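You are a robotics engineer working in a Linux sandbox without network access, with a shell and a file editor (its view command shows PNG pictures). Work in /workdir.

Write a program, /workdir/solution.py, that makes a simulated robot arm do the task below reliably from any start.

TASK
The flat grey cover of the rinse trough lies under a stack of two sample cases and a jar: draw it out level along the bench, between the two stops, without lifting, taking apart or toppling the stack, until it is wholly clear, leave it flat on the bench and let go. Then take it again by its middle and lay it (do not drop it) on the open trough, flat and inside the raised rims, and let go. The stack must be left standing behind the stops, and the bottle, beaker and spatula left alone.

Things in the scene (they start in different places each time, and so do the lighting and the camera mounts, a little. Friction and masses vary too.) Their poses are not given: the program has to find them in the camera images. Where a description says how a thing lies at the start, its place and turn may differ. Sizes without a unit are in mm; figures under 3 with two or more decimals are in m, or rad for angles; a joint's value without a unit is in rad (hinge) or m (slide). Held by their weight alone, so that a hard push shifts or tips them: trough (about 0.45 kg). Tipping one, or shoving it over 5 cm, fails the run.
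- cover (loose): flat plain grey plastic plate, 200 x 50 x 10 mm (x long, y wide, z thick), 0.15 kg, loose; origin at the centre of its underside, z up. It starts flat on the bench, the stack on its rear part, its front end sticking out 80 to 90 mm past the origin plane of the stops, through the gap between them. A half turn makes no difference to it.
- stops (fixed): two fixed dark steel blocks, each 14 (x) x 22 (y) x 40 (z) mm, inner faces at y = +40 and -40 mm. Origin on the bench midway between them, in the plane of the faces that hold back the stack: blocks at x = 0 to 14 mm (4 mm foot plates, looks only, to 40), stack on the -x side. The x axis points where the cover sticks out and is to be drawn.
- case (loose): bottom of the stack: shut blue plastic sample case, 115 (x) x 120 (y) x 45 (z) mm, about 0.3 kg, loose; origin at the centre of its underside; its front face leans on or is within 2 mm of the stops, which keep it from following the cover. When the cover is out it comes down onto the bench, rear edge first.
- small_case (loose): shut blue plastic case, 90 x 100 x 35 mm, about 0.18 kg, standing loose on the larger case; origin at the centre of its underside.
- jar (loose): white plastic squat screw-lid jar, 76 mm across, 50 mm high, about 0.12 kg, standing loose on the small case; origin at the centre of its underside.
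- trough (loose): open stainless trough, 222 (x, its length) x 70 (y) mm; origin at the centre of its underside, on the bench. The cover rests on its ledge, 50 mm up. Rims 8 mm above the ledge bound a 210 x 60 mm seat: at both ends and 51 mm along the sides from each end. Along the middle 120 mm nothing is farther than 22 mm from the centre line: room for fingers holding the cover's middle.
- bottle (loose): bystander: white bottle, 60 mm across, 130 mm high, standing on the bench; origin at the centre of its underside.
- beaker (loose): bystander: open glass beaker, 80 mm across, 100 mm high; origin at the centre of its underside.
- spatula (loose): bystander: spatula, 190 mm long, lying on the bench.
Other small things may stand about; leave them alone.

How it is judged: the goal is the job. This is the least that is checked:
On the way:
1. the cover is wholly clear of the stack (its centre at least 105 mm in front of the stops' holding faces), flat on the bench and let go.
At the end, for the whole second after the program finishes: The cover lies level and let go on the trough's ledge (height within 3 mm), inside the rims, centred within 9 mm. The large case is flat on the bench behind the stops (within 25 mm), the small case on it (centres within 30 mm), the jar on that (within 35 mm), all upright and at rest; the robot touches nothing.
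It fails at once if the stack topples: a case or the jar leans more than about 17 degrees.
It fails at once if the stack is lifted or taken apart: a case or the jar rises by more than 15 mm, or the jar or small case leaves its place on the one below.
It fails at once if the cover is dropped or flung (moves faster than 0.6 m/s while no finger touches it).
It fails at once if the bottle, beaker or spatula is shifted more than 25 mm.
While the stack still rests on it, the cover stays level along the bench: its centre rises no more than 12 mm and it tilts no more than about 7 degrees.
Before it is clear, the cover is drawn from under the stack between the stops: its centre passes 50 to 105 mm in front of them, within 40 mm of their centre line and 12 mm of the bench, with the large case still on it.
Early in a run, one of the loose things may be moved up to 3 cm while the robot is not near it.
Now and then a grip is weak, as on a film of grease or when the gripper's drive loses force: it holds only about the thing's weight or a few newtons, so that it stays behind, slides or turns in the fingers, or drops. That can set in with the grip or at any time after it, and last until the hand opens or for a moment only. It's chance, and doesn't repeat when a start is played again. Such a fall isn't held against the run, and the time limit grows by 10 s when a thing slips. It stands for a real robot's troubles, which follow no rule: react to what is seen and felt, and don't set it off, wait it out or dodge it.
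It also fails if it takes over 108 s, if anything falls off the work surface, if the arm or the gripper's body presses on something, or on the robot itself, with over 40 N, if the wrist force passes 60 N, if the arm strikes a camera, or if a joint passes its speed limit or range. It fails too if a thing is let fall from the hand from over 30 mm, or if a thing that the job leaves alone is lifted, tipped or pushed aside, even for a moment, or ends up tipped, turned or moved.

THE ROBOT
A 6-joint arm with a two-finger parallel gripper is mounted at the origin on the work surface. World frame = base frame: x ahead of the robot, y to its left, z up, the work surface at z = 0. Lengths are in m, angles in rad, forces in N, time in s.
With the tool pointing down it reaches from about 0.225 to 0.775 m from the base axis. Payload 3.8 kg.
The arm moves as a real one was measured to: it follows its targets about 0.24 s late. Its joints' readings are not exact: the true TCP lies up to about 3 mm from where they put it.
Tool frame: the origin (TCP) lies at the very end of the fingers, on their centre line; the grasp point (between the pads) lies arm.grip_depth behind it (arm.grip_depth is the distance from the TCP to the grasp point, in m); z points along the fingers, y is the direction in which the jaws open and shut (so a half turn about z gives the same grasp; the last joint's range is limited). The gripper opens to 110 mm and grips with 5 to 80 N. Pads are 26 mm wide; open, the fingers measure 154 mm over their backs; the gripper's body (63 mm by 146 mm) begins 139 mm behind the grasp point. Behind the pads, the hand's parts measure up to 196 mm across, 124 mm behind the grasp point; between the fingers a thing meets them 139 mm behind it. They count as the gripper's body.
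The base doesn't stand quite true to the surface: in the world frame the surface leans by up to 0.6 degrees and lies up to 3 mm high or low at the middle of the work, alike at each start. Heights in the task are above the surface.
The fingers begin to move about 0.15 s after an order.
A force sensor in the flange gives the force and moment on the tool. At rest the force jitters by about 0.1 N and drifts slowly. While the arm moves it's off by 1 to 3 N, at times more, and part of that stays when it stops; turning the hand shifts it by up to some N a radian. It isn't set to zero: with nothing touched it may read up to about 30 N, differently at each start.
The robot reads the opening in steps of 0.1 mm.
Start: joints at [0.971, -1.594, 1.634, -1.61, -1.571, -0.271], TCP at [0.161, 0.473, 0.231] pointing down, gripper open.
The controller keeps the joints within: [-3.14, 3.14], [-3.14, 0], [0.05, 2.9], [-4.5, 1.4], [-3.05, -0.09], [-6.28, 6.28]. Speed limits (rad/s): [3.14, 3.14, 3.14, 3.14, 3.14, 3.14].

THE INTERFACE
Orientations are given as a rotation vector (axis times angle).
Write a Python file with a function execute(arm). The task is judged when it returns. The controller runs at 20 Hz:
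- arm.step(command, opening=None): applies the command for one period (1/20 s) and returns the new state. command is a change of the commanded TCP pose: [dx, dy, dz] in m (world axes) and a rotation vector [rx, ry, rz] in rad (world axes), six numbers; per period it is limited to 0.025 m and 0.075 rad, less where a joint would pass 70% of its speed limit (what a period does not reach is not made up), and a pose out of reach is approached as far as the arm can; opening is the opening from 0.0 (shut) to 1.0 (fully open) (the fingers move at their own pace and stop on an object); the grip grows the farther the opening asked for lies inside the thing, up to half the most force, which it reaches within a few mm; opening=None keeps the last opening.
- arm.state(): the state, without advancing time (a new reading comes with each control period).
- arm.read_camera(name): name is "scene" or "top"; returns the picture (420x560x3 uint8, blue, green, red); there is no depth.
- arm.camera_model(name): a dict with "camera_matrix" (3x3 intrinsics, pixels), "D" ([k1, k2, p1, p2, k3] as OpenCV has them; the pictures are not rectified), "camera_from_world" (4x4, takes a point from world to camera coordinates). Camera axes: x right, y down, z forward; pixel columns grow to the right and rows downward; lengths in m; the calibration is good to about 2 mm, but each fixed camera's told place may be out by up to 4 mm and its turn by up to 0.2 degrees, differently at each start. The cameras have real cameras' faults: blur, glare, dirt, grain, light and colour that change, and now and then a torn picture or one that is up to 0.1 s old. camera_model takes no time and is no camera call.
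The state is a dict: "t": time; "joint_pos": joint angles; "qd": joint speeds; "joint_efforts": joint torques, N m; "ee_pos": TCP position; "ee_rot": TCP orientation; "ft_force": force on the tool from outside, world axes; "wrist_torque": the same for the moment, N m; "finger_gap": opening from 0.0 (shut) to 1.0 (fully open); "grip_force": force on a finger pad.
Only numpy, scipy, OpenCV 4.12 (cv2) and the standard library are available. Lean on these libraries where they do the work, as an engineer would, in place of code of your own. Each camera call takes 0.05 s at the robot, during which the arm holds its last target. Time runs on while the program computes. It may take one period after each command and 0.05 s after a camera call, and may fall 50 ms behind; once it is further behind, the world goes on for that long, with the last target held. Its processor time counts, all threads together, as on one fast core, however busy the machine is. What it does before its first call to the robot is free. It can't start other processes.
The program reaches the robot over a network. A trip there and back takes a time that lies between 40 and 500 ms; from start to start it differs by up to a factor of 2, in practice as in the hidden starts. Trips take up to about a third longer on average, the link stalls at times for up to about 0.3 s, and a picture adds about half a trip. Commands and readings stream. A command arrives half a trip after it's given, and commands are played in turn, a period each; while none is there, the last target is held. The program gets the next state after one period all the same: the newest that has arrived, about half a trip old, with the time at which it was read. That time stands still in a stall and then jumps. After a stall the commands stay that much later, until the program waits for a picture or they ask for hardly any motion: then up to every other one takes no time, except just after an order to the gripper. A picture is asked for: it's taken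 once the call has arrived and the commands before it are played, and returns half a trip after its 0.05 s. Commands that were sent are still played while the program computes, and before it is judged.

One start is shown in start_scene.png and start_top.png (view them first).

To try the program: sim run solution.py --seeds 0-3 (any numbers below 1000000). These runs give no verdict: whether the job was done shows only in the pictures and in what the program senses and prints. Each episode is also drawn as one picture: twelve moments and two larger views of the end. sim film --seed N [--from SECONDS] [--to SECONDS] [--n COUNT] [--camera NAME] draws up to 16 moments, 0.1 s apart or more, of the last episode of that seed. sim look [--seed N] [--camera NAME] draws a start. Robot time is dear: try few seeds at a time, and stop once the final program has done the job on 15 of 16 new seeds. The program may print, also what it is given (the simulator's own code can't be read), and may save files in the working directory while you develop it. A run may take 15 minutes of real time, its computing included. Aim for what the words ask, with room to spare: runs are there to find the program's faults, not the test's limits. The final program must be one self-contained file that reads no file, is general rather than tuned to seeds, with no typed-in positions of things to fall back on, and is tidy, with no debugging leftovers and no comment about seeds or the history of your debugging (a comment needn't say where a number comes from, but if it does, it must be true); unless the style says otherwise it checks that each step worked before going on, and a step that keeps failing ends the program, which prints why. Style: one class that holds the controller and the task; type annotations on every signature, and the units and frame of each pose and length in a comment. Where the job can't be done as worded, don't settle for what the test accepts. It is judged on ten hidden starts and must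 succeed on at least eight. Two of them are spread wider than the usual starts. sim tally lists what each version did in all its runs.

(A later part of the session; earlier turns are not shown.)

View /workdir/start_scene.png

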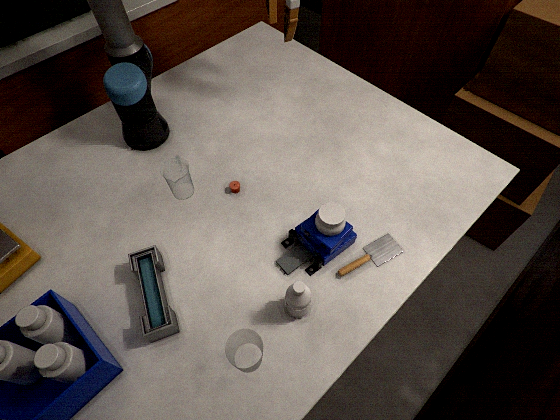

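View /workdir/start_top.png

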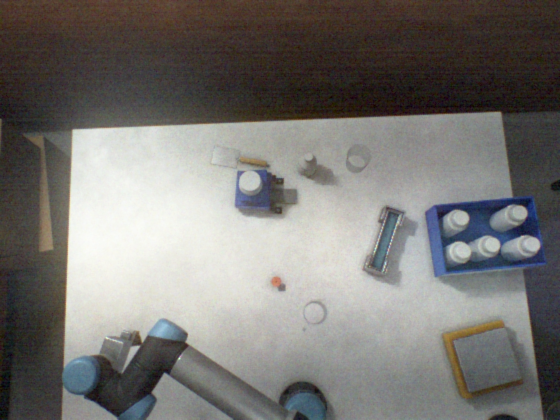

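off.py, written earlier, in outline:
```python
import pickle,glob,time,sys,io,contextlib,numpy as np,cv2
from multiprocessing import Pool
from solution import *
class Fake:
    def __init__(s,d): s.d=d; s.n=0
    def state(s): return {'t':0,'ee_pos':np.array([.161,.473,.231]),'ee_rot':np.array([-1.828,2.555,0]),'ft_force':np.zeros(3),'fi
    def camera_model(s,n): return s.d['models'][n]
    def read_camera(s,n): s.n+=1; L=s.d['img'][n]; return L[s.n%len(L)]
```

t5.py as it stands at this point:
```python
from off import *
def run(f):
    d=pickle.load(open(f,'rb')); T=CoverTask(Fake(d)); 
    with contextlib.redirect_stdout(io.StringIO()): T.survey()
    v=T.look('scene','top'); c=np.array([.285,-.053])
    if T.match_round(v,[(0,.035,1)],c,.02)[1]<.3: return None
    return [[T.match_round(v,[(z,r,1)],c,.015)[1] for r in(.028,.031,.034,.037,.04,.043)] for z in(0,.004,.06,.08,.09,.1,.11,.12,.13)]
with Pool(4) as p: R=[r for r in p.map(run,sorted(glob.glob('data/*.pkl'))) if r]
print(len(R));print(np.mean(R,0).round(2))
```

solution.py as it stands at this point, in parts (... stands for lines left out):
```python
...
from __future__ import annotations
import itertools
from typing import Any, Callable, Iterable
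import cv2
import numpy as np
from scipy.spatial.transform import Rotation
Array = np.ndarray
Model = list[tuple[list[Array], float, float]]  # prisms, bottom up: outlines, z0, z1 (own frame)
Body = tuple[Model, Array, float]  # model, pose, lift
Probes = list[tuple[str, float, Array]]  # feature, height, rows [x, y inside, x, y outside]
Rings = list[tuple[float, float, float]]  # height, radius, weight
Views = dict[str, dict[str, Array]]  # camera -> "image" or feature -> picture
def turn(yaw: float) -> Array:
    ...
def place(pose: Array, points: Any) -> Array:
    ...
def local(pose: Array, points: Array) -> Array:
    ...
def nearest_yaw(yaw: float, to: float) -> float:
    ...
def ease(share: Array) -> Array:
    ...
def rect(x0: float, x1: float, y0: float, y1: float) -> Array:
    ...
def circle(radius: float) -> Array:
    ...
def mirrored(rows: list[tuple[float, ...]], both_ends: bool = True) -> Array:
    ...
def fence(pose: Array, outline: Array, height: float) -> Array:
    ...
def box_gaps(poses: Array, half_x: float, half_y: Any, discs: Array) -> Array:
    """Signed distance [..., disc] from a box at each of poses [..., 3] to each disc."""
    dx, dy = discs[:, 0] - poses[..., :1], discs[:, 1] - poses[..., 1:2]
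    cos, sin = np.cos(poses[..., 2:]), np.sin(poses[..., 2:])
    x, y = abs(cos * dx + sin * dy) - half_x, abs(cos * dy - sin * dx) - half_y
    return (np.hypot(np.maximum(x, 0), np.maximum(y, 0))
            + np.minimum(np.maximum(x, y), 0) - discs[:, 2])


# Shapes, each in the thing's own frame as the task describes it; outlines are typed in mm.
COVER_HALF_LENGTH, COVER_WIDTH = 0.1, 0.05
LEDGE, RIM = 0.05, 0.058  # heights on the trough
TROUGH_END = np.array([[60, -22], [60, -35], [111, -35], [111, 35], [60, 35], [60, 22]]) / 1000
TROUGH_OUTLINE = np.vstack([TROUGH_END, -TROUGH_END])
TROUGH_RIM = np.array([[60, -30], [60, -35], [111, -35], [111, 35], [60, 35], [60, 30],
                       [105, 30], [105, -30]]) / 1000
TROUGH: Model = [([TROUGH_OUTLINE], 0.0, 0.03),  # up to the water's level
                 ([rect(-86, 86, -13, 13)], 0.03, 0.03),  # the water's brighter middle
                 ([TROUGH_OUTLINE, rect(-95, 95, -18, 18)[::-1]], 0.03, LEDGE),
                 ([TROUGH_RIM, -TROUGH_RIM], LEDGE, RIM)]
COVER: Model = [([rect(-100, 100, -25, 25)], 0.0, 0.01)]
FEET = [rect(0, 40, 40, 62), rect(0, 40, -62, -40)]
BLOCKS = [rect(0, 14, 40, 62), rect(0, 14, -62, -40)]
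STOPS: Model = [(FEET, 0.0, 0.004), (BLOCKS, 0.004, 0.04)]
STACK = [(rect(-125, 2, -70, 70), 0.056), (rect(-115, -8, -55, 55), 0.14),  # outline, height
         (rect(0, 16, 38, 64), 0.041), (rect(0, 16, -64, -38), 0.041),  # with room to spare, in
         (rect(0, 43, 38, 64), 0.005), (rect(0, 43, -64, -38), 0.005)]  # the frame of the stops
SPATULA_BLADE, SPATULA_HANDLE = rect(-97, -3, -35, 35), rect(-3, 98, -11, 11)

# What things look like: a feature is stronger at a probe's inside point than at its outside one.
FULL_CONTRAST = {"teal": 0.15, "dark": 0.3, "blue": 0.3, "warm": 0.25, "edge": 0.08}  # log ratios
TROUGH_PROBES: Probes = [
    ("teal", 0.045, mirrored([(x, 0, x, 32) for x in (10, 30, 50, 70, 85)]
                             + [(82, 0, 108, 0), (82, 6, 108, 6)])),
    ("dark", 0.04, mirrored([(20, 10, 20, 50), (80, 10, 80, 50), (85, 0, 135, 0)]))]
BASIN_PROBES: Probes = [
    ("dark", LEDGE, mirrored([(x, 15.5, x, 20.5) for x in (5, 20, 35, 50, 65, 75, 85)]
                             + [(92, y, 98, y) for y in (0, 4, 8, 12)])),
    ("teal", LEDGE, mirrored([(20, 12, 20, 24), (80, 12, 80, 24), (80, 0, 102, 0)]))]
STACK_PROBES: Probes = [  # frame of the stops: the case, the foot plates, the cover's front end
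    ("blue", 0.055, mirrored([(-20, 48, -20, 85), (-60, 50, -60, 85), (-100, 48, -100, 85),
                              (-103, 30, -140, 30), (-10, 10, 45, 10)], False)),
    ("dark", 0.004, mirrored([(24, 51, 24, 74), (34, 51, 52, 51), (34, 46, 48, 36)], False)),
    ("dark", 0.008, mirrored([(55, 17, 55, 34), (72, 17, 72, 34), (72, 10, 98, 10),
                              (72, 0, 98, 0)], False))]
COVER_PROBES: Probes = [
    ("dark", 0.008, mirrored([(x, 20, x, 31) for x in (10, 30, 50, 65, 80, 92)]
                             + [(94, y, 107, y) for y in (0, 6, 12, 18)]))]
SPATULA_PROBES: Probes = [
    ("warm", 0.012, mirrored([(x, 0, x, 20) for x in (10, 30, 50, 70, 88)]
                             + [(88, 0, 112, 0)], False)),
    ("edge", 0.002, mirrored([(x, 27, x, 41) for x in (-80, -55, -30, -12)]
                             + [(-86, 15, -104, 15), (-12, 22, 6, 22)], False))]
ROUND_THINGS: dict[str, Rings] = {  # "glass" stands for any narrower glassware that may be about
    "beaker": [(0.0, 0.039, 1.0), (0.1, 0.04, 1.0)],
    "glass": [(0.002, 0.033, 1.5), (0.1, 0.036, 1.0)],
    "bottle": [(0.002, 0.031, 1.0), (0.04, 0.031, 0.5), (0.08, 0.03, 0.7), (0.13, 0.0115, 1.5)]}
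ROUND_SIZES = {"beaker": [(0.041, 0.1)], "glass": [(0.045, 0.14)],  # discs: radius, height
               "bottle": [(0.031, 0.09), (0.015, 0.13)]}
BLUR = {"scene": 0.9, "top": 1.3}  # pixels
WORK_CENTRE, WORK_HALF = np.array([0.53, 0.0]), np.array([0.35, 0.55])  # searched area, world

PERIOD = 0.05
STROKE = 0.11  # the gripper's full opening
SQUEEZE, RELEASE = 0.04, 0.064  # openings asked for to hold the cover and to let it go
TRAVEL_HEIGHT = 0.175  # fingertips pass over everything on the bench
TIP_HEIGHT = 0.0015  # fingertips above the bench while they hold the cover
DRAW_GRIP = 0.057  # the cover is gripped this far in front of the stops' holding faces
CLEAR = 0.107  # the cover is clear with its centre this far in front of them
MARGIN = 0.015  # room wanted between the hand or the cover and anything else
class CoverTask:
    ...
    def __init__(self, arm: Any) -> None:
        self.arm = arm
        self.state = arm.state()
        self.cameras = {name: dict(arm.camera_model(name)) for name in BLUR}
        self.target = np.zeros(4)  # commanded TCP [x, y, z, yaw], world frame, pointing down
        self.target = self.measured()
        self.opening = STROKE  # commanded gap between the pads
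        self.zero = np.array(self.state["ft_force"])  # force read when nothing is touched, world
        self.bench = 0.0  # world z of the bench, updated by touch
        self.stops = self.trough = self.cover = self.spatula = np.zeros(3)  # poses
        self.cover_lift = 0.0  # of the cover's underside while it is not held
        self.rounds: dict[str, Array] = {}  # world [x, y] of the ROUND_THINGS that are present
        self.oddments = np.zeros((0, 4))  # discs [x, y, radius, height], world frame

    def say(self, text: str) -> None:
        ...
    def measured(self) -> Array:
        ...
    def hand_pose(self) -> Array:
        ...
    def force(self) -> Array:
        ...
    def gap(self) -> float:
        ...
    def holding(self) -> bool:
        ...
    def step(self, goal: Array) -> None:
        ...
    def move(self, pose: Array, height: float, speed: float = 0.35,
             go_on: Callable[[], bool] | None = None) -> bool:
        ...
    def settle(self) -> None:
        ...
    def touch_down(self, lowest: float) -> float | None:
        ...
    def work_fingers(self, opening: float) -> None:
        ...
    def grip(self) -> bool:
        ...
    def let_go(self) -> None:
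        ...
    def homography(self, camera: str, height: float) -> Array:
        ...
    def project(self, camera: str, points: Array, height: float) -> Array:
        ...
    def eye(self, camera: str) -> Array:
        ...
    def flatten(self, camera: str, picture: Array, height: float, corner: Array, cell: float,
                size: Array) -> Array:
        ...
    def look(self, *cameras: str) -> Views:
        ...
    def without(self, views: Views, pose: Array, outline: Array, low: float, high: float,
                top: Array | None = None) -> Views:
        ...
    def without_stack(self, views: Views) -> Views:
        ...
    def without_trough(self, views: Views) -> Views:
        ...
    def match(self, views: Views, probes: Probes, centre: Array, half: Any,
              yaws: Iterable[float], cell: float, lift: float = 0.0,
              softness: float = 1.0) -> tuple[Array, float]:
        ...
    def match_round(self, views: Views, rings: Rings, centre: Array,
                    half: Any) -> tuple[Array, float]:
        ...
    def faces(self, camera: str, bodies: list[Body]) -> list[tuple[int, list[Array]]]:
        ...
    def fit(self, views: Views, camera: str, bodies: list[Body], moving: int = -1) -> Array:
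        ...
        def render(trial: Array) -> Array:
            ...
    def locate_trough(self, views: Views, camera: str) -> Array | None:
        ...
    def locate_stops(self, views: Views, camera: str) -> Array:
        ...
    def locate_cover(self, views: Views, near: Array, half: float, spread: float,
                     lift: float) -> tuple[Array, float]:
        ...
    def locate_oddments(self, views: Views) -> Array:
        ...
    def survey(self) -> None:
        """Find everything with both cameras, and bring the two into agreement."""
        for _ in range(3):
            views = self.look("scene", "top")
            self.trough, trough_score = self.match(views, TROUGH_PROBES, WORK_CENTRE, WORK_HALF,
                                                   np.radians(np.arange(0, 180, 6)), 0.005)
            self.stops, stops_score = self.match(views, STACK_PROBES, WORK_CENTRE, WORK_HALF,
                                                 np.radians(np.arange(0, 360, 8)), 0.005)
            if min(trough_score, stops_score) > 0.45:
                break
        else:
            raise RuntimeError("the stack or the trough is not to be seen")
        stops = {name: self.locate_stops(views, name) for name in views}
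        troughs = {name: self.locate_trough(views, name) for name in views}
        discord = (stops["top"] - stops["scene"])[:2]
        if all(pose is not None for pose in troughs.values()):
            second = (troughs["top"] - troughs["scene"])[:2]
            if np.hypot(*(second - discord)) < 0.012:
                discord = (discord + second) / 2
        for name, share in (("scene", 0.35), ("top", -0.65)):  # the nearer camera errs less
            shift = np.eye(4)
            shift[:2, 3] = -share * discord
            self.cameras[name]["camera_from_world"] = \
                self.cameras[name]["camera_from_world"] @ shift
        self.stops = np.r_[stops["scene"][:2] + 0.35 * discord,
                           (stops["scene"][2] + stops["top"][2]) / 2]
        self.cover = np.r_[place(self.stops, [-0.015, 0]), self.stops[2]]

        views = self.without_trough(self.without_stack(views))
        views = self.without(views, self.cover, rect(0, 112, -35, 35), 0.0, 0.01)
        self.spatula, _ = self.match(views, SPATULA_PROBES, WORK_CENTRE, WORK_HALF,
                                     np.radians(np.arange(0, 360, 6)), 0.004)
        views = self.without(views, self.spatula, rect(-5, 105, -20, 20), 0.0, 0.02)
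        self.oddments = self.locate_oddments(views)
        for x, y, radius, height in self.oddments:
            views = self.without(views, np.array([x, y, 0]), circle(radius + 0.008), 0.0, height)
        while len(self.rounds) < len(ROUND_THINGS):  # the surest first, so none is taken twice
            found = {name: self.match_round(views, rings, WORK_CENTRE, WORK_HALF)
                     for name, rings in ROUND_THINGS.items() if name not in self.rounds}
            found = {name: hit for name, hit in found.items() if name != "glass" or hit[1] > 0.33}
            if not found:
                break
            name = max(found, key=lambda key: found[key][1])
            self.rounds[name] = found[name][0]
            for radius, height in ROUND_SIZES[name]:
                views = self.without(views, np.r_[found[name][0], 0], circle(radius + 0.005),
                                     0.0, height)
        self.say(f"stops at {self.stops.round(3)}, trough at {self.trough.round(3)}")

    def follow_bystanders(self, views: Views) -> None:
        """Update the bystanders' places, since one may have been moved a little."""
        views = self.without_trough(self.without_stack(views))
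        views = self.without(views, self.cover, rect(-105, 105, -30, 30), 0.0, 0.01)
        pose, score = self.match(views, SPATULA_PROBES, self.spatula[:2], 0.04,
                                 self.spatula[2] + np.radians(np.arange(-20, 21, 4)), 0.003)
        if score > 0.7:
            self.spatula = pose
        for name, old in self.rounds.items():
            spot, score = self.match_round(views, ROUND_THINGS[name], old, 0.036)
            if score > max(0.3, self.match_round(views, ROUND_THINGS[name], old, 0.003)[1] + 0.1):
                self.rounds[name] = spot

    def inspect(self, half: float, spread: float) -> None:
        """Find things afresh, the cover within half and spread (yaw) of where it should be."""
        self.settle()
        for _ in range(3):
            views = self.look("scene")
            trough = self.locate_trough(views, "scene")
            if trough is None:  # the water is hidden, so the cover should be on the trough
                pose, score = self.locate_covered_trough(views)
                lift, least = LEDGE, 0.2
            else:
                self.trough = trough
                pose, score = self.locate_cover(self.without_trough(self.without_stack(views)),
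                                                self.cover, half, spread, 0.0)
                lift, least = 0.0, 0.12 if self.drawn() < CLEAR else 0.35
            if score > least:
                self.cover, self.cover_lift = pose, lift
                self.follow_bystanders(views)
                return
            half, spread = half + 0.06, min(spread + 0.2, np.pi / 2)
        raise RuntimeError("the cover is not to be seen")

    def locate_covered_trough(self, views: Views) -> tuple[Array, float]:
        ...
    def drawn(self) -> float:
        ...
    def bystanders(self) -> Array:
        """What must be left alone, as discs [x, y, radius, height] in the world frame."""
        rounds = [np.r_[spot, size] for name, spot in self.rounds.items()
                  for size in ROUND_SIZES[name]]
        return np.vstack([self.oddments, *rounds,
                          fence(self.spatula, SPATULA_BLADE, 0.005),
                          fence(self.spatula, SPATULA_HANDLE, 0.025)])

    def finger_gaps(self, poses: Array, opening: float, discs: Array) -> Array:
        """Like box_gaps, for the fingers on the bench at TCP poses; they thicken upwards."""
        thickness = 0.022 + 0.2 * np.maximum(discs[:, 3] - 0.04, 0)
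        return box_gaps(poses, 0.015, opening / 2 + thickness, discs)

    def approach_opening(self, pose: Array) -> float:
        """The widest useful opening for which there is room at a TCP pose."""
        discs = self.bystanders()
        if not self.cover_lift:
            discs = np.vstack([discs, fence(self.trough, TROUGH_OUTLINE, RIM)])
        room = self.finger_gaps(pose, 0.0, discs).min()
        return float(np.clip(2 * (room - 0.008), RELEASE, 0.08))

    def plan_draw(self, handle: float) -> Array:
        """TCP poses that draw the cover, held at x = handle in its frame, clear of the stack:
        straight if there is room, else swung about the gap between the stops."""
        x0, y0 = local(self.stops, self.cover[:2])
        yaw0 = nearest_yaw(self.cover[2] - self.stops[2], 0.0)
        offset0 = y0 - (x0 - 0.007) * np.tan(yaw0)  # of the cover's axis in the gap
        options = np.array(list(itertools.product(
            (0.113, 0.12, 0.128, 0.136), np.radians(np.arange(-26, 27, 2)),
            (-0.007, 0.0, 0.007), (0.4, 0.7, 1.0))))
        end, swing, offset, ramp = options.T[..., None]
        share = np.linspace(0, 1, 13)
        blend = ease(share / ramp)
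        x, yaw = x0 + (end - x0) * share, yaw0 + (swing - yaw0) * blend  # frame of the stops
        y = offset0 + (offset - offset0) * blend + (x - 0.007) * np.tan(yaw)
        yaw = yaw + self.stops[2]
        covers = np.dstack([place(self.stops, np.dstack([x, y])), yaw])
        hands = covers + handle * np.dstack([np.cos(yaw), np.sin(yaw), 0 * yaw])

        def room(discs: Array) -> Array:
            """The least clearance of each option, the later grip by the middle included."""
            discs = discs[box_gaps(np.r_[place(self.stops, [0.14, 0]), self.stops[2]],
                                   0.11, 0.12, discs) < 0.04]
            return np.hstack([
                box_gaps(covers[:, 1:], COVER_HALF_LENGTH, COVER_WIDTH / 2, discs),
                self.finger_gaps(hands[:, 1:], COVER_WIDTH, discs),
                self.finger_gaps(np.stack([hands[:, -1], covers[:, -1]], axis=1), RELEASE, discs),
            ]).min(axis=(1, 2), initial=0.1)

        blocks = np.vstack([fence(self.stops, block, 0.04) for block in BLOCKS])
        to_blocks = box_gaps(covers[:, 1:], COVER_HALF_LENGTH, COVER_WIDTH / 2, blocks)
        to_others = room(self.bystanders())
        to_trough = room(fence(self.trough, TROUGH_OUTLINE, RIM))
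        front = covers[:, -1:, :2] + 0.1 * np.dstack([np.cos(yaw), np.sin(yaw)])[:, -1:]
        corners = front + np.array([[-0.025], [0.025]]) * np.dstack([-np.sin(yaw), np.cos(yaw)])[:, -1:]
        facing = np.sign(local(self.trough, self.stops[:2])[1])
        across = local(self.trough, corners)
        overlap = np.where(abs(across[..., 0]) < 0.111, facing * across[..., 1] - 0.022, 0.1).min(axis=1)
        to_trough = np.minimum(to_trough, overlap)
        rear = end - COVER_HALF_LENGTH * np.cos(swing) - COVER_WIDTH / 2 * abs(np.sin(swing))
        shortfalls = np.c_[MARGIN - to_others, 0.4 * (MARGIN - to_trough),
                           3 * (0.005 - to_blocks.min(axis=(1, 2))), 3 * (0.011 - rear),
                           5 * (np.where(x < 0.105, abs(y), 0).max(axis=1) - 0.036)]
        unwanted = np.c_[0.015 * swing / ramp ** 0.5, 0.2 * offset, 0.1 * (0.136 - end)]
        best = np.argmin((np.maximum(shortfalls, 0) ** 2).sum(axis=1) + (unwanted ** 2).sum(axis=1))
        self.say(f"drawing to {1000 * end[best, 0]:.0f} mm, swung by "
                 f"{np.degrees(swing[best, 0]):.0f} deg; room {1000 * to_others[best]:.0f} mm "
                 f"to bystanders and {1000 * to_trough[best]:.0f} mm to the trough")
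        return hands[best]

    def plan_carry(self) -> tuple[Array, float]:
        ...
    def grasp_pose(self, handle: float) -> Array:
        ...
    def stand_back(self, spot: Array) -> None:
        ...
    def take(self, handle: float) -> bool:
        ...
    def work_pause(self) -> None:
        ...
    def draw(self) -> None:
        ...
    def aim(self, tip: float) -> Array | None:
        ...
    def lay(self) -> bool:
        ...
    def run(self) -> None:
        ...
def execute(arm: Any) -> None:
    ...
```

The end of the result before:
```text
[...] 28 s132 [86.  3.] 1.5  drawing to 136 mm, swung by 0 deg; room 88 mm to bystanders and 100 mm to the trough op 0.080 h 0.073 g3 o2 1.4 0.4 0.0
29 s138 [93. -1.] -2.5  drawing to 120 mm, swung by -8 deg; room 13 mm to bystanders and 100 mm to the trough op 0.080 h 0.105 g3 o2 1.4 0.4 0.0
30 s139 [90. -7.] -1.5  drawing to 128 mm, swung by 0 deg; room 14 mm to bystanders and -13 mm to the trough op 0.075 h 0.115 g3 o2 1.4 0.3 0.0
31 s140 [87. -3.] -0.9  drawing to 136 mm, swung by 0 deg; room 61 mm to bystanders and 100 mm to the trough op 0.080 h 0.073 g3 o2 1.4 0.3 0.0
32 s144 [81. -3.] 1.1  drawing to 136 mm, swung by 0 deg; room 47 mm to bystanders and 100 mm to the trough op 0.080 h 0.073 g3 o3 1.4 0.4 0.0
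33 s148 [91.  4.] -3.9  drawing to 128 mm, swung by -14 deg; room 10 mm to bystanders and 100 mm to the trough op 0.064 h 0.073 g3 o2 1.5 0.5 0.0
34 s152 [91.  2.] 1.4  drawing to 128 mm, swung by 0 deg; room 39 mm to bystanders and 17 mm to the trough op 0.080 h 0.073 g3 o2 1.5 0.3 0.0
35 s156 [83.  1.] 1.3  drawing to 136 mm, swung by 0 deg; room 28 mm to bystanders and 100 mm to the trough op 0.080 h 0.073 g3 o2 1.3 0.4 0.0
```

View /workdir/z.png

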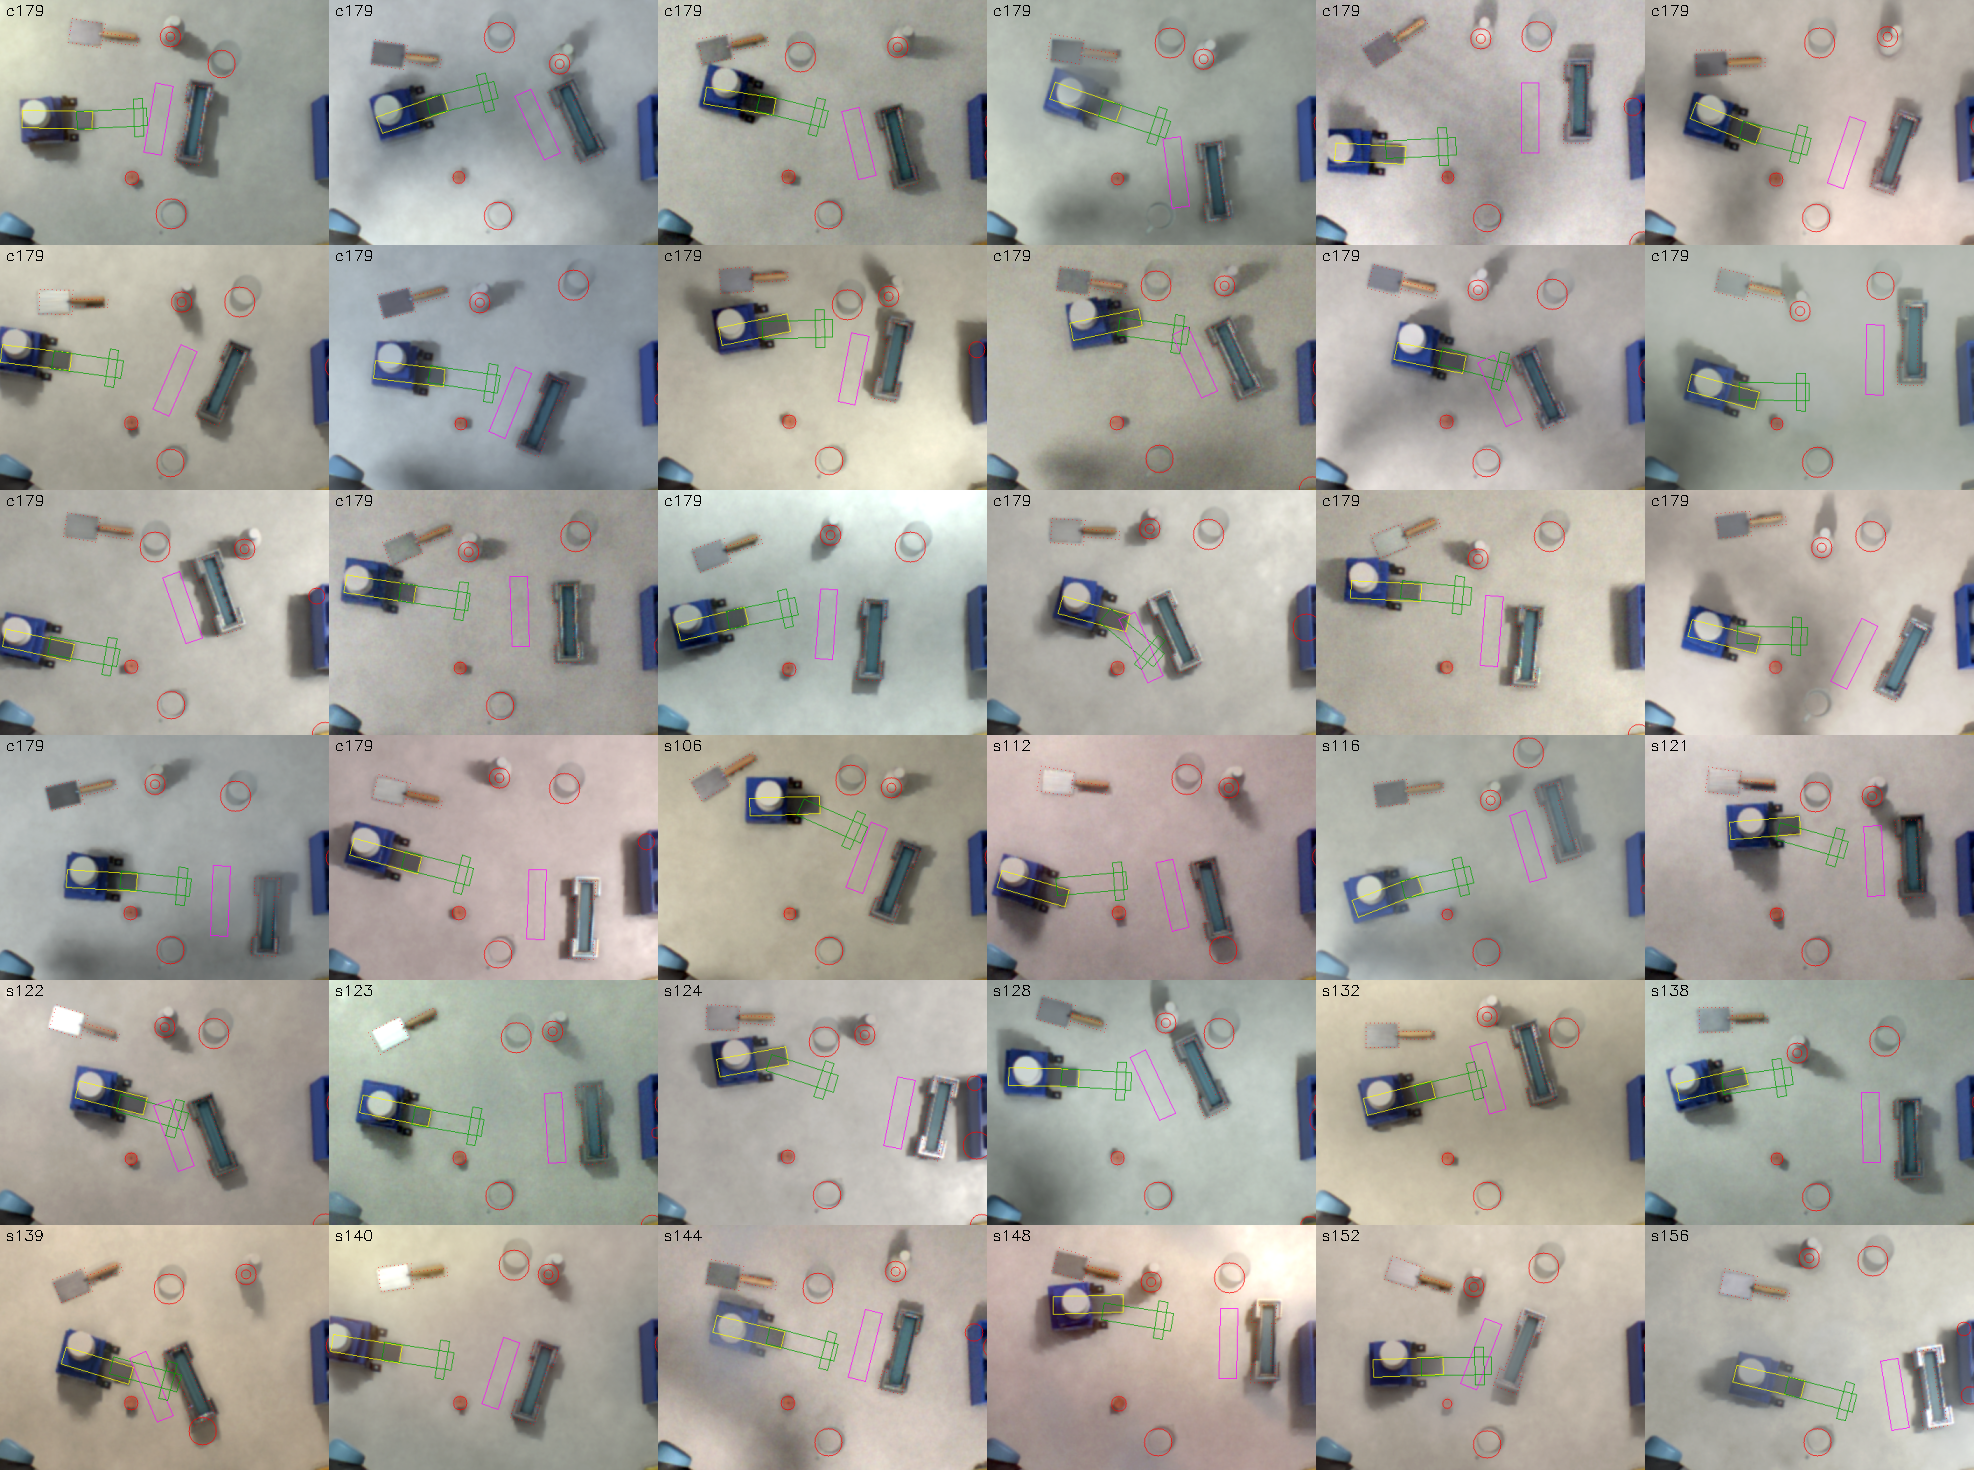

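```bash
cd /workdir; cat > ed.py <<'E'
s=open('solution.py').read()
def rep(a,b,n=1):
    global s
    assert s.count(a)==n,(s.count(a),a); s=s.replace(a,b)
def between(a,b,new):
    global s
    i=s.index(a); j=s.index(b,i); s=s[:i]+new+s[j:]
def save(): open('solution.py','w').write(s)
E
python3 - <<'E'
exec(open('ed.py').read())
between("        front = covers[:, -1:","        rear = end","")
rep("fence(self.trough, TROUGH_OUTLINE, RIM)","self.trough_discs()",3)
rep("    def finger_gaps(",'''    def trough_discs(self) -> Array:
        """The trough in the same form: its outline, and a filling that gives overlaps depth."""
        spine = place(self.trough, np.linspace([-0.088, 0], [0.088, 0], 12))
        return np.vstack([fence(self.trough, TROUGH_OUTLINE, RIM),
                          np.c_[spine, np.tile([0.022, RIM], (len(spine), 1))]])

    def finger_gaps(''')
between("ROUND_THINGS: dict","BLUR =",'''ROUND_THINGS: dict[str, Rings] = {
    "beaker": [(0.0, 0.039, 1.0), (0.1, 0.04, 1.0)],
    "cup": [(0.002, 0.033, 1.5), (0.1, 0.036, 1.0)],  # narrower glassware that may stand about
    "bottle": [(0.002, 0.031, 1.0), (0.04, 0.031, 0.5), (0.08, 0.03, 0.7), (0.13, 0.0115, 1.5)]}
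ROUND_SIZES = {"beaker": [(0.041, 0.1)], "cup": [(0.045, 0.14)],  # discs: radius, height
               "bottle": [(0.031, 0.09), (0.015, 0.13)]}
''')
between("        self.rounds: dict","        self.oddments =",'''        self.rounds: list[tuple[str, Array]] = []  # kind of round thing, world [x, y]
''')
between("        while len(self.rounds)","        self.say(f\"stops at",'''        for kind, least in (("beaker", 0.3), ("beaker", 0.42), ("cup", 0.47), ("bottle", 0.0),
                            ("cup", 0.38)):  # each is blanked out so as not to be taken twice
            spot, score = self.match_round(views, ROUND_THINGS[kind], WORK_CENTRE, WORK_HALF)
            DBG.append((kind,spot.round(2).tolist(),round(score,2)))
            if score > least:
                self.rounds.append((kind, spot))
                for radius, height in ROUND_SIZES[kind]:
                    views = self.without(views, np.r_[spot, 0], circle(radius + 0.006), 0.0, height)
''')
between("        for name, old in self.rounds.items()","    def inspect",'''        for kind, old in self.rounds:
            spot, score = self.match_round(views, ROUND_THINGS[kind], old, 0.036)
            if score > max(0.3, self.match_round(views, ROUND_THINGS[kind], old, 0.003)[1] + 0.1):
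                old[:] = spot

''')
rep('''for name, spot in self.rounds.items()
                  for size in ROUND_SIZES[name]]''','''for kind, spot in self.rounds for size in ROUND_SIZES[kind]]''')
rep("PERIOD = 0.05","DBG=[]\nPERIOD = 0.05")
save()
E
cat > t5.py <<'E'
from off import *
import solution
def run(f):
    d=pickle.load(open(f,'rb')); T=CoverTask(Fake(d)); solution.DBG.clear()
    with contextlib.redirect_stdout(io.StringIO()): T.survey()
    v=T.without_stack(T.look('scene')); a,_=T.locate_cover(v,T.cover,.04,.04,0); T.fit=lambda v,c,b:b[0][1]; b,_=T.locate_cover(v,T.cover,.04,.04,0)
    r=lambda p:np.r_[local(T.stops,place(p,[.075,0]))*1e3,np.degrees(p[2]-T.stops[2])]
    return list(solution.DBG),np.r_[r(a),r(b)]
with Pool(4) as p: R=p.map(run,sorted(glob.glob('data/*.pkl')))
for r in R: print(*r[0],r[1].round(0))
print(np.mean([r[1] for r in R],0),np.std([r[1] for r in R],0))
E
OMP_NUM_THREADS=1 python3 t5.py
```

```text
('beaker', [0.28, -0.05], 0.49) ('beaker', [0.72, -0.19], 0.38) ('cup', [0.71, -0.19], 0.59) ('bottle', [0.79, -0.05], 0.33) ('cup', [0.46, -0.55], 0.36) [55. -0. -4. 61. -1.  0.]
('beaker', [0.79, -0.05], 0.51) ('beaker', [0.28, -0.04], 0.47) ('cup', [0.46, -0.54], 0.39) ('bottle', [0.72, -0.22], 0.46) ('cup', [0.46, -0.54], 0.39) [63. -2.  5. 64. -0.  0.]
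('beaker', [0.73, 0.03], 0.5) ('beaker', [0.28, -0.05], 0.49) ('cup', [0.76, -0.34], 0.27) ('bottle', [0.76, -0.25], 0.31) ('cup', [0.76, -0.34], 0.27) [59. -3.  5. 67.  1. -1.]
('beaker', [0.78, -0.08], 0.5) ('beaker', [0.45, -0.54], 0.32) ('cup', [0.28, -0.05], 0.36) ('bottle', [0.73, -0.18], 0.47) ('cup', [0.28, -0.05], 0.36) [64.  2. -1. 70.  7. -2.]
('beaker', [0.79, -0.19], 0.52) ('beaker', [0.29, -0.05], 0.38) ('cup', [0.28, -0.05], 0.54) ('bottle', [0.79, -0.03], 0.45) ('cup', [0.46, -0.55], 0.35) [68. -2.  2. 69.  2. -1.]
('beaker', [0.78, -0.06], 0.52) ('beaker', [0.28, -0.05], 0.46) ('cup', [0.78, -0.25], 0.36) ('bottle', [0.77, -0.25], 0.47) ('cup', [0.85, -0.26], 0.3) [63. -3. -7. 66.  1. -2.]
('beaker', [0.74, -0.25], 0.51) ('beaker', [0.28, -0.05], 0.44) ('cup', [0.47, -0.55], 0.31) ('bottle', [0.74, -0.08], 0.32) ('cup', [0.47, -0.55], 0.31) [62.  1.  2. 62.  4.  0.]
('beaker', [0.78, -0.26], 0.47) ('beaker', [0.73, 0.01], 0.26) ('cup', [0.73, 0.26], 0.33) ('bottle', [0.73, 0.01], 0.35) ('cup', [0.73, 0.26], 0.33) [55. -5.  2. 61. -0. -2.]
('beaker', [0.73, -0.1], 0.5) ('beaker', [0.28, -0.05], 0.48) ('cup', [0.73, 0.33], 0.27) ('bottle', [0.75, -0.22], 0.29) ('cup', [0.73, 0.33], 0.27) [67. -1.  2. 68.  2.  0.]
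('beaker', [0.78, -0.04], 0.45) ('beaker', [0.29, -0.05], 0.35) ('cup', [0.28, -0.05], 0.52) ('bottle', [0.78, -0.24], 0.4) ('cup', [0.26, 0.14], 0.27) [63.  4.  4. 68.  7.  2.]
('beaker', [0.76, -0.24], 0.47) ('beaker', [0.28, -0.05], 0.44) ('cup', [0.78, -0.04], 0.36) ('bottle', [0.77, -0.02], 0.48) ('cup', [0.83, -0.07], 0.29) [ 58. -10.   1.  64.  -5.   1.]
('beaker', [0.28, -0.05], 0.43) ('beaker', [0.78, -0.23], 0.38) ('cup', [0.78, -0.24], 0.56) ('bottle', [0.71, -0.0], 0.39) ('cup', [0.59, 0.32], 0.29) [55. -0.  1. 59.  4. -1.]
('beaker', [0.74, -0.0], 0.44) ('beaker', [0.28, -0.05], 0.44) ('cup', [0.46, -0.55], 0.31) ('bottle', [0.73, -0.26], 0.36) ('cup', [0.46, -0.55], 0.31) [57. -8. -2. 62. -3. -2.]
('beaker', [0.77, -0.27], 0.48) ('beaker', [0.28, -0.05], 0.47) ('cup', [0.58, -0.55], 0.29) ('bottle', [0.72, 0.04], 0.41) ('cup', [0.58, -0.55], 0.29) [54. -0. -0. 59.  2.  1.]
('beaker', [0.74, -0.28], 0.5) ('beaker', [0.76, -0.05], 0.37) ('cup', [0.77, -0.05], 0.46) ('bottle', [0.77, -0.05], 0.43) ('cup', [0.46, -0.54], 0.34) [65.  1.  2. 68.  1.  0.]
('beaker', [0.78, -0.19], 0.54) ('beaker', [0.78, -0.02], 0.34) ('cup', [0.79, -0.03], 0.45) ('bottle', [0.79, -0.03], 0.48) ('cup', [0.46, -0.55], 0.31) [66. -4.  1. 65. -0. -1.]
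('beaker', [0.77, -0.23], 0.51) ('beaker', [0.47, -0.55], 0.37) ('cup', [0.46, -0.55], 0.38) ('bottle', [0.7, -0.02], 0.44) ('cup', [0.46, -0.55], 0.38) [68. -4.  3. 67.  0.  0.]
('beaker', [0.77, -0.21], 0.51) ('beaker', [0.72, -0.07], 0.3) ('cup', [0.29, -0.05], 0.42) ('bottle', [0.73, -0.07], 0.5) ('cup', [0.29, -0.05], 0.42) [63. -1.  1. 68.  4.  0.]
('beaker', [0.72, -0.23], 0.51) ('beaker', [0.28, -0.05], 0.43) ('cup', [0.46, -0.55], 0.35) ('bottle', [0.76, -0.0], 0.38) ('cup', [0.46, -0.55], 0.35) [57. -4.  2. 63.  2.  1.]
('beaker', [0.75, -0.23], 0.55) ('beaker', [0.29, -0.05], 0.47) ('cup', [0.46, -0.54], 0.35) ('bottle', [0.78, -0.05], 0.41) ('cup', [0.46, -0.54], 0.35) [60. -3. -1. 65.  3.  0.]
('beaker', [0.77, -0.11], 0.53) ('beaker', [0.28, -0.05], 0.45) ('cup', [0.46, -0.55], 0.35) ('bottle', [0.75, -0.23], 0.43) ('cup', [0.46, -0.55], 0.35) [65. -6.  3. 70. -2. -2.]
('beaker', [0.77, -0.13], 0.5) ('beaker', [0.28, -0.24], 0.28) ('cup', [0.74, -0.25], 0.3) ('bottle', [0.75, -0.25], 0.39) ('cup', [0.47, -0.54], 0.29) [54. -3. -1. 61.  0. -3.]
('beaker', [0.85, -0.17], 0.47) ('beaker', [0.28, -0.05], 0.32) ('cup', [0.28, -0.05], 0.4) ('bottle', [0.71, -0.06], 0.52) ('cup', [0.28, -0.05], 0.4) [63.  1.  8. 64.  6.  5.]
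('beaker', [0.72, -0.05], 0.51) ('beaker', [0.28, -0.05], 0.48) ('cup', [0.46, -0.55], 0.35) ('bottle', [0.72, -0.21], 0.33) ('cup', [0.46, -0.55], 0.35) [63.  1.  2. 64.  2.  0.]
('beaker', [0.75, -0.17], 0.53) ('beaker', [0.46, -0.54], 0.31) ('cup', [0.46, -0.55], 0.38) ('bottle', [0.76, -0.03], 0.46) ('cup', [0.46, -0.55], 0.38) [64. -2. -4. 69.  3.  0.]
('beaker', [0.73, -0.1], 0.48) ('beaker', [0.28, -0.05], 0.46) ('cup', [0.74, 0.28], 0.3) ('bottle', [0.75, -0.2], 0.34) ('cup', [0.74, 0.28], 0.3) [57.  3. -2. 63.  4. -1.]
('beaker', [0.72, -0.04], 0.47) ('beaker', [0.28, -0.04], 0.46) ('cup', [0.57, -0.55], 0.29) ('bottle', [0.74, -0.15], 0.34) ('cup', [0.57, -0.55], 0.29) [67.  3.  2. 68.  5. -1.]
('beaker', [0.28, -0.05], 0.47) ('beaker', [0.75, -0.22], 0.46) ('cup', [0.78, -0.07], 0.3) ('bottle', [0.78, -0.07], 0.43) ('cup', [0.81, 0.26], 0.24) [61.  0.  2. 61.  4.  0.]
('beaker', [0.28, -0.05], 0.51) ('beaker', [0.75, -0.27], 0.44) ('cup', [0.8, -0.05], 0.34) ('bottle', [0.79, -0.05], 0.52) ('cup', [0.46, -0.55], 0.29) [61.  2.  2. 68.  4.  3.]
('beaker', [0.72, -0.25], 0.51) ('beaker', [0.28, -0.05], 0.48) ('cup', [0.46, -0.55], 0.34) ('bottle', [0.69, 0.0], 0.28) ('cup', [0.46, -0.55], 0.34) [68.  0. -2. 67.  0.  0.]
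('beaker', [0.71, -0.04], 0.52) ('beaker', [0.31, -0.14], 0.28) ('cup', [0.46, -0.55], 0.35) ('bottle', [0.76, -0.26], 0.43) ('cup', [0.46, -0.55], 0.35) [65. -6. -1. 69. -2. -2.]
('beaker', [0.78, -0.09], 0.55) ('beaker', [0.34, -0.55], 0.28) ('cup', [0.47, -0.55], 0.32) ('bottle', [0.76, -0.19], 0.36) ('cup', [0.47, -0.55], 0.32) [62. -3. -1. 64.  2.  0.]
('beaker', [0.72, -0.02], 0.48) ('beaker', [0.28, -0.05], 0.42) ('cup', [0.28, -0.05], 0.55) ('bottle', [0.77, -0.24], 0.51) ('cup', [0.45, -0.55], 0.32) [56. -4.  1. 62.  1.  0.]
('beaker', [0.75, -0.25], 0.52) ('beaker', [0.28, -0.05], 0.44) ('cup', [0.73, -0.03], 0.44) ('bottle', [0.74, -0.03], 0.51) ('cup', [0.46, -0.55], 0.32) [66.  6. -4. 66.  4.  1.]
('beaker', [0.78, -0.21], 0.55) ('beaker', [0.28, -0.05], 0.48) ('cup', [0.71, -0.01], 0.41) ('bottle', [0.72, -0.01], 0.47) ('cup', [0.46, -0.55], 0.35) [66.  1.  1. 66.  2.  0.]
('beaker', [0.79, -0.21], 0.57) ('beaker', [0.28, -0.05], 0.47) ('cup', [0.54, -0.52], 0.3) ('bottle', [0.8, -0.03], 0.45) ('cup', [0.54, -0.52], 0.3) [58.  1.  1. 63.  4.  0.]
[61.5829095  -1.33172015  0.64275535 65.04172357  1.93902167 -0.25464791] [4.31071829 3.33464147 2.92302139 3.14138215 2.65790437 1.60043729]
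```

```bash
cd /workdir; python3 - <<'E'
exec(open('ed.py').read())
rep("            DBG.append((kind,spot.round(2).tolist(),round(score,2)))\n","")
rep("DBG=[]\n","")
rep('("cup", 0.47), ("bottle", 0.0),\n                            ("cup", 0.38))','("cup", 0.48), ("bottle", 0.22),\n                            ("cup", 0.35))')
rep("np.array([0.35, 0.55])","np.array([0.35, 0.47])")
save()
E
mkdir -p logs; cat > tail.py <<'E'


class Spy:
    def __init__(s,arm): s.a=arm; s.log=[]; s.pics=[]; s.task=None
    def state(s): return s.a.state()
    def camera_model(s,n): return s.a.camera_model(n)
    def step(s,c,o=None):
        st=s.a.step(c,o); s.log.append((s.task.target.copy(),o,st)); return st
    def read_camera(s,n):
        im=s.a.read_camera(n); T=s.task
        s.pics.append(dict(n=n,im=im,st=s.a.state(),**{k:copy.deepcopy(getattr(T,k)) for k in('target','bench','cameras','stops','trough','cover','cover_lift')})); return im
import copy,pickle,time,traceback
def execute(arm):
    spy=Spy(arm); task=spy.task=CoverTask(spy)
    if 'HOOK' in globals(): HOOK(task)
    try: task.run()
    except RuntimeError as e: task.say(f'giving up: {e}')
    except Exception: traceback.print_exc()
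    finally:
        name=f'/workdir/logs/{time.time():.2f}.pkl'; print(name,'bench',task.bench)
        pickle.dump(dict(log=spy.log,pics=spy.pics,raw={n:arm.camera_model(n) for n in BLUR}),open(name,'wb'))
E
cat solution.py tail.py > dev.py; sim run dev.py --seeds 1-2
```

```text
seed 1: ran (102.36 s, 4.43 s of it while the program computed)
  peaks (forces smoothed over 0.04 s; joint_speed as a share of its limit): {'wrist_N': 17.28, 'joint_speed': 0.32}
  printed:
      3.2 s  stops at [0.585 0.191 4.959], trough at [ 0.55  -0.26   0.419]
      9.4 s  drawing to 136 mm, swung by 0 deg; room 52 mm to bystanders and 100 mm to the trough
     25.8 s  the cover lies 138 mm in front of the stops
     38.2 s  the cover is seen [-8.9 -0.1] mm and 0.2 deg from the hand, score 0.47
     38.2 s  trough moved [1.2 0.8 0.2]
     44.5 s  the cover is borne +1.9 mm from the ledge's height
     49.2 s  the cover lies [21.4  3.1] mm and -2.2 deg from the trough's centre, on it
     56.7 s  the cover is seen [20.2  3.1] mm and 3.5 deg from the hand, score 0.39
     56.7 s  the cover has shifted in the fingers: putting it down
     66.4 s  the cover lies [-24.1 100.1] mm and 1.7 deg from the trough's centre, on the bench
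     77.3 s  the cover is seen [-5.2  0.2] mm and 1.0 deg from the hand, score 0.45
     77.3 s  trough moved [-0.4  0.4 -0. ]
     83.6 s  the cover is borne +1.1 mm from the ledge's height
     88.3 s  the cover lies [21.8  3.1] mm and -2.2 deg from the trough's centre, on it
     95.8 s  the cover is seen [24.3  0.7] mm and 1.6 deg from the hand, score 0.39
     95.8 s  the cover slipped
    100.4 s  the cover lies [-21.9  96.9] mm and -7.3 deg from the trough's centre, on the bench
    100.4 s  giving up: the cover does not settle on the ledge
    /workdir/logs/1799223623.25.pkl bench 0.0028704100231144217
seed 2: stopped at 48.69 s: the force at the wrist passed 60 N (48.69 s, 2.53 s of it while the program computed)
  peaks (forces smoothed over 0.04 s; joint_speed as a share of its limit): {'wrist_N': 60.25, 'joint_speed': 0.23}
  printed:
      2.4 s  stops at [0.614 0.188 4.479], trough at [ 0.475 -0.245  0.209]
      8.1 s  drawing to 136 mm, swung by 0 deg; room 48 mm to bystanders and 100 mm to the trough
     23.4 s  the cover lies 140 mm in front of the stops
     34.4 s  the cover is seen [-8.   3.1] mm and 0.4 deg from the hand, score 0.45
     34.4 s  trough moved [ 0.3 -0.3  0. ]
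     39.9 s  the cover is borne +1.1 mm from the ledge's height
     44.1 s  the cover lies [ 11.7 -57.6] mm and -0.2 deg from the trough's centre, on it
    /workdir/logs/1799223584.03.pkl bench 0.0019319776017910502
seed 1 drawn, picture: /workdir/pics/film_39_1.png
seed 2 drawn, picture: /workdir/pics/film_39_2.png
2 run
```

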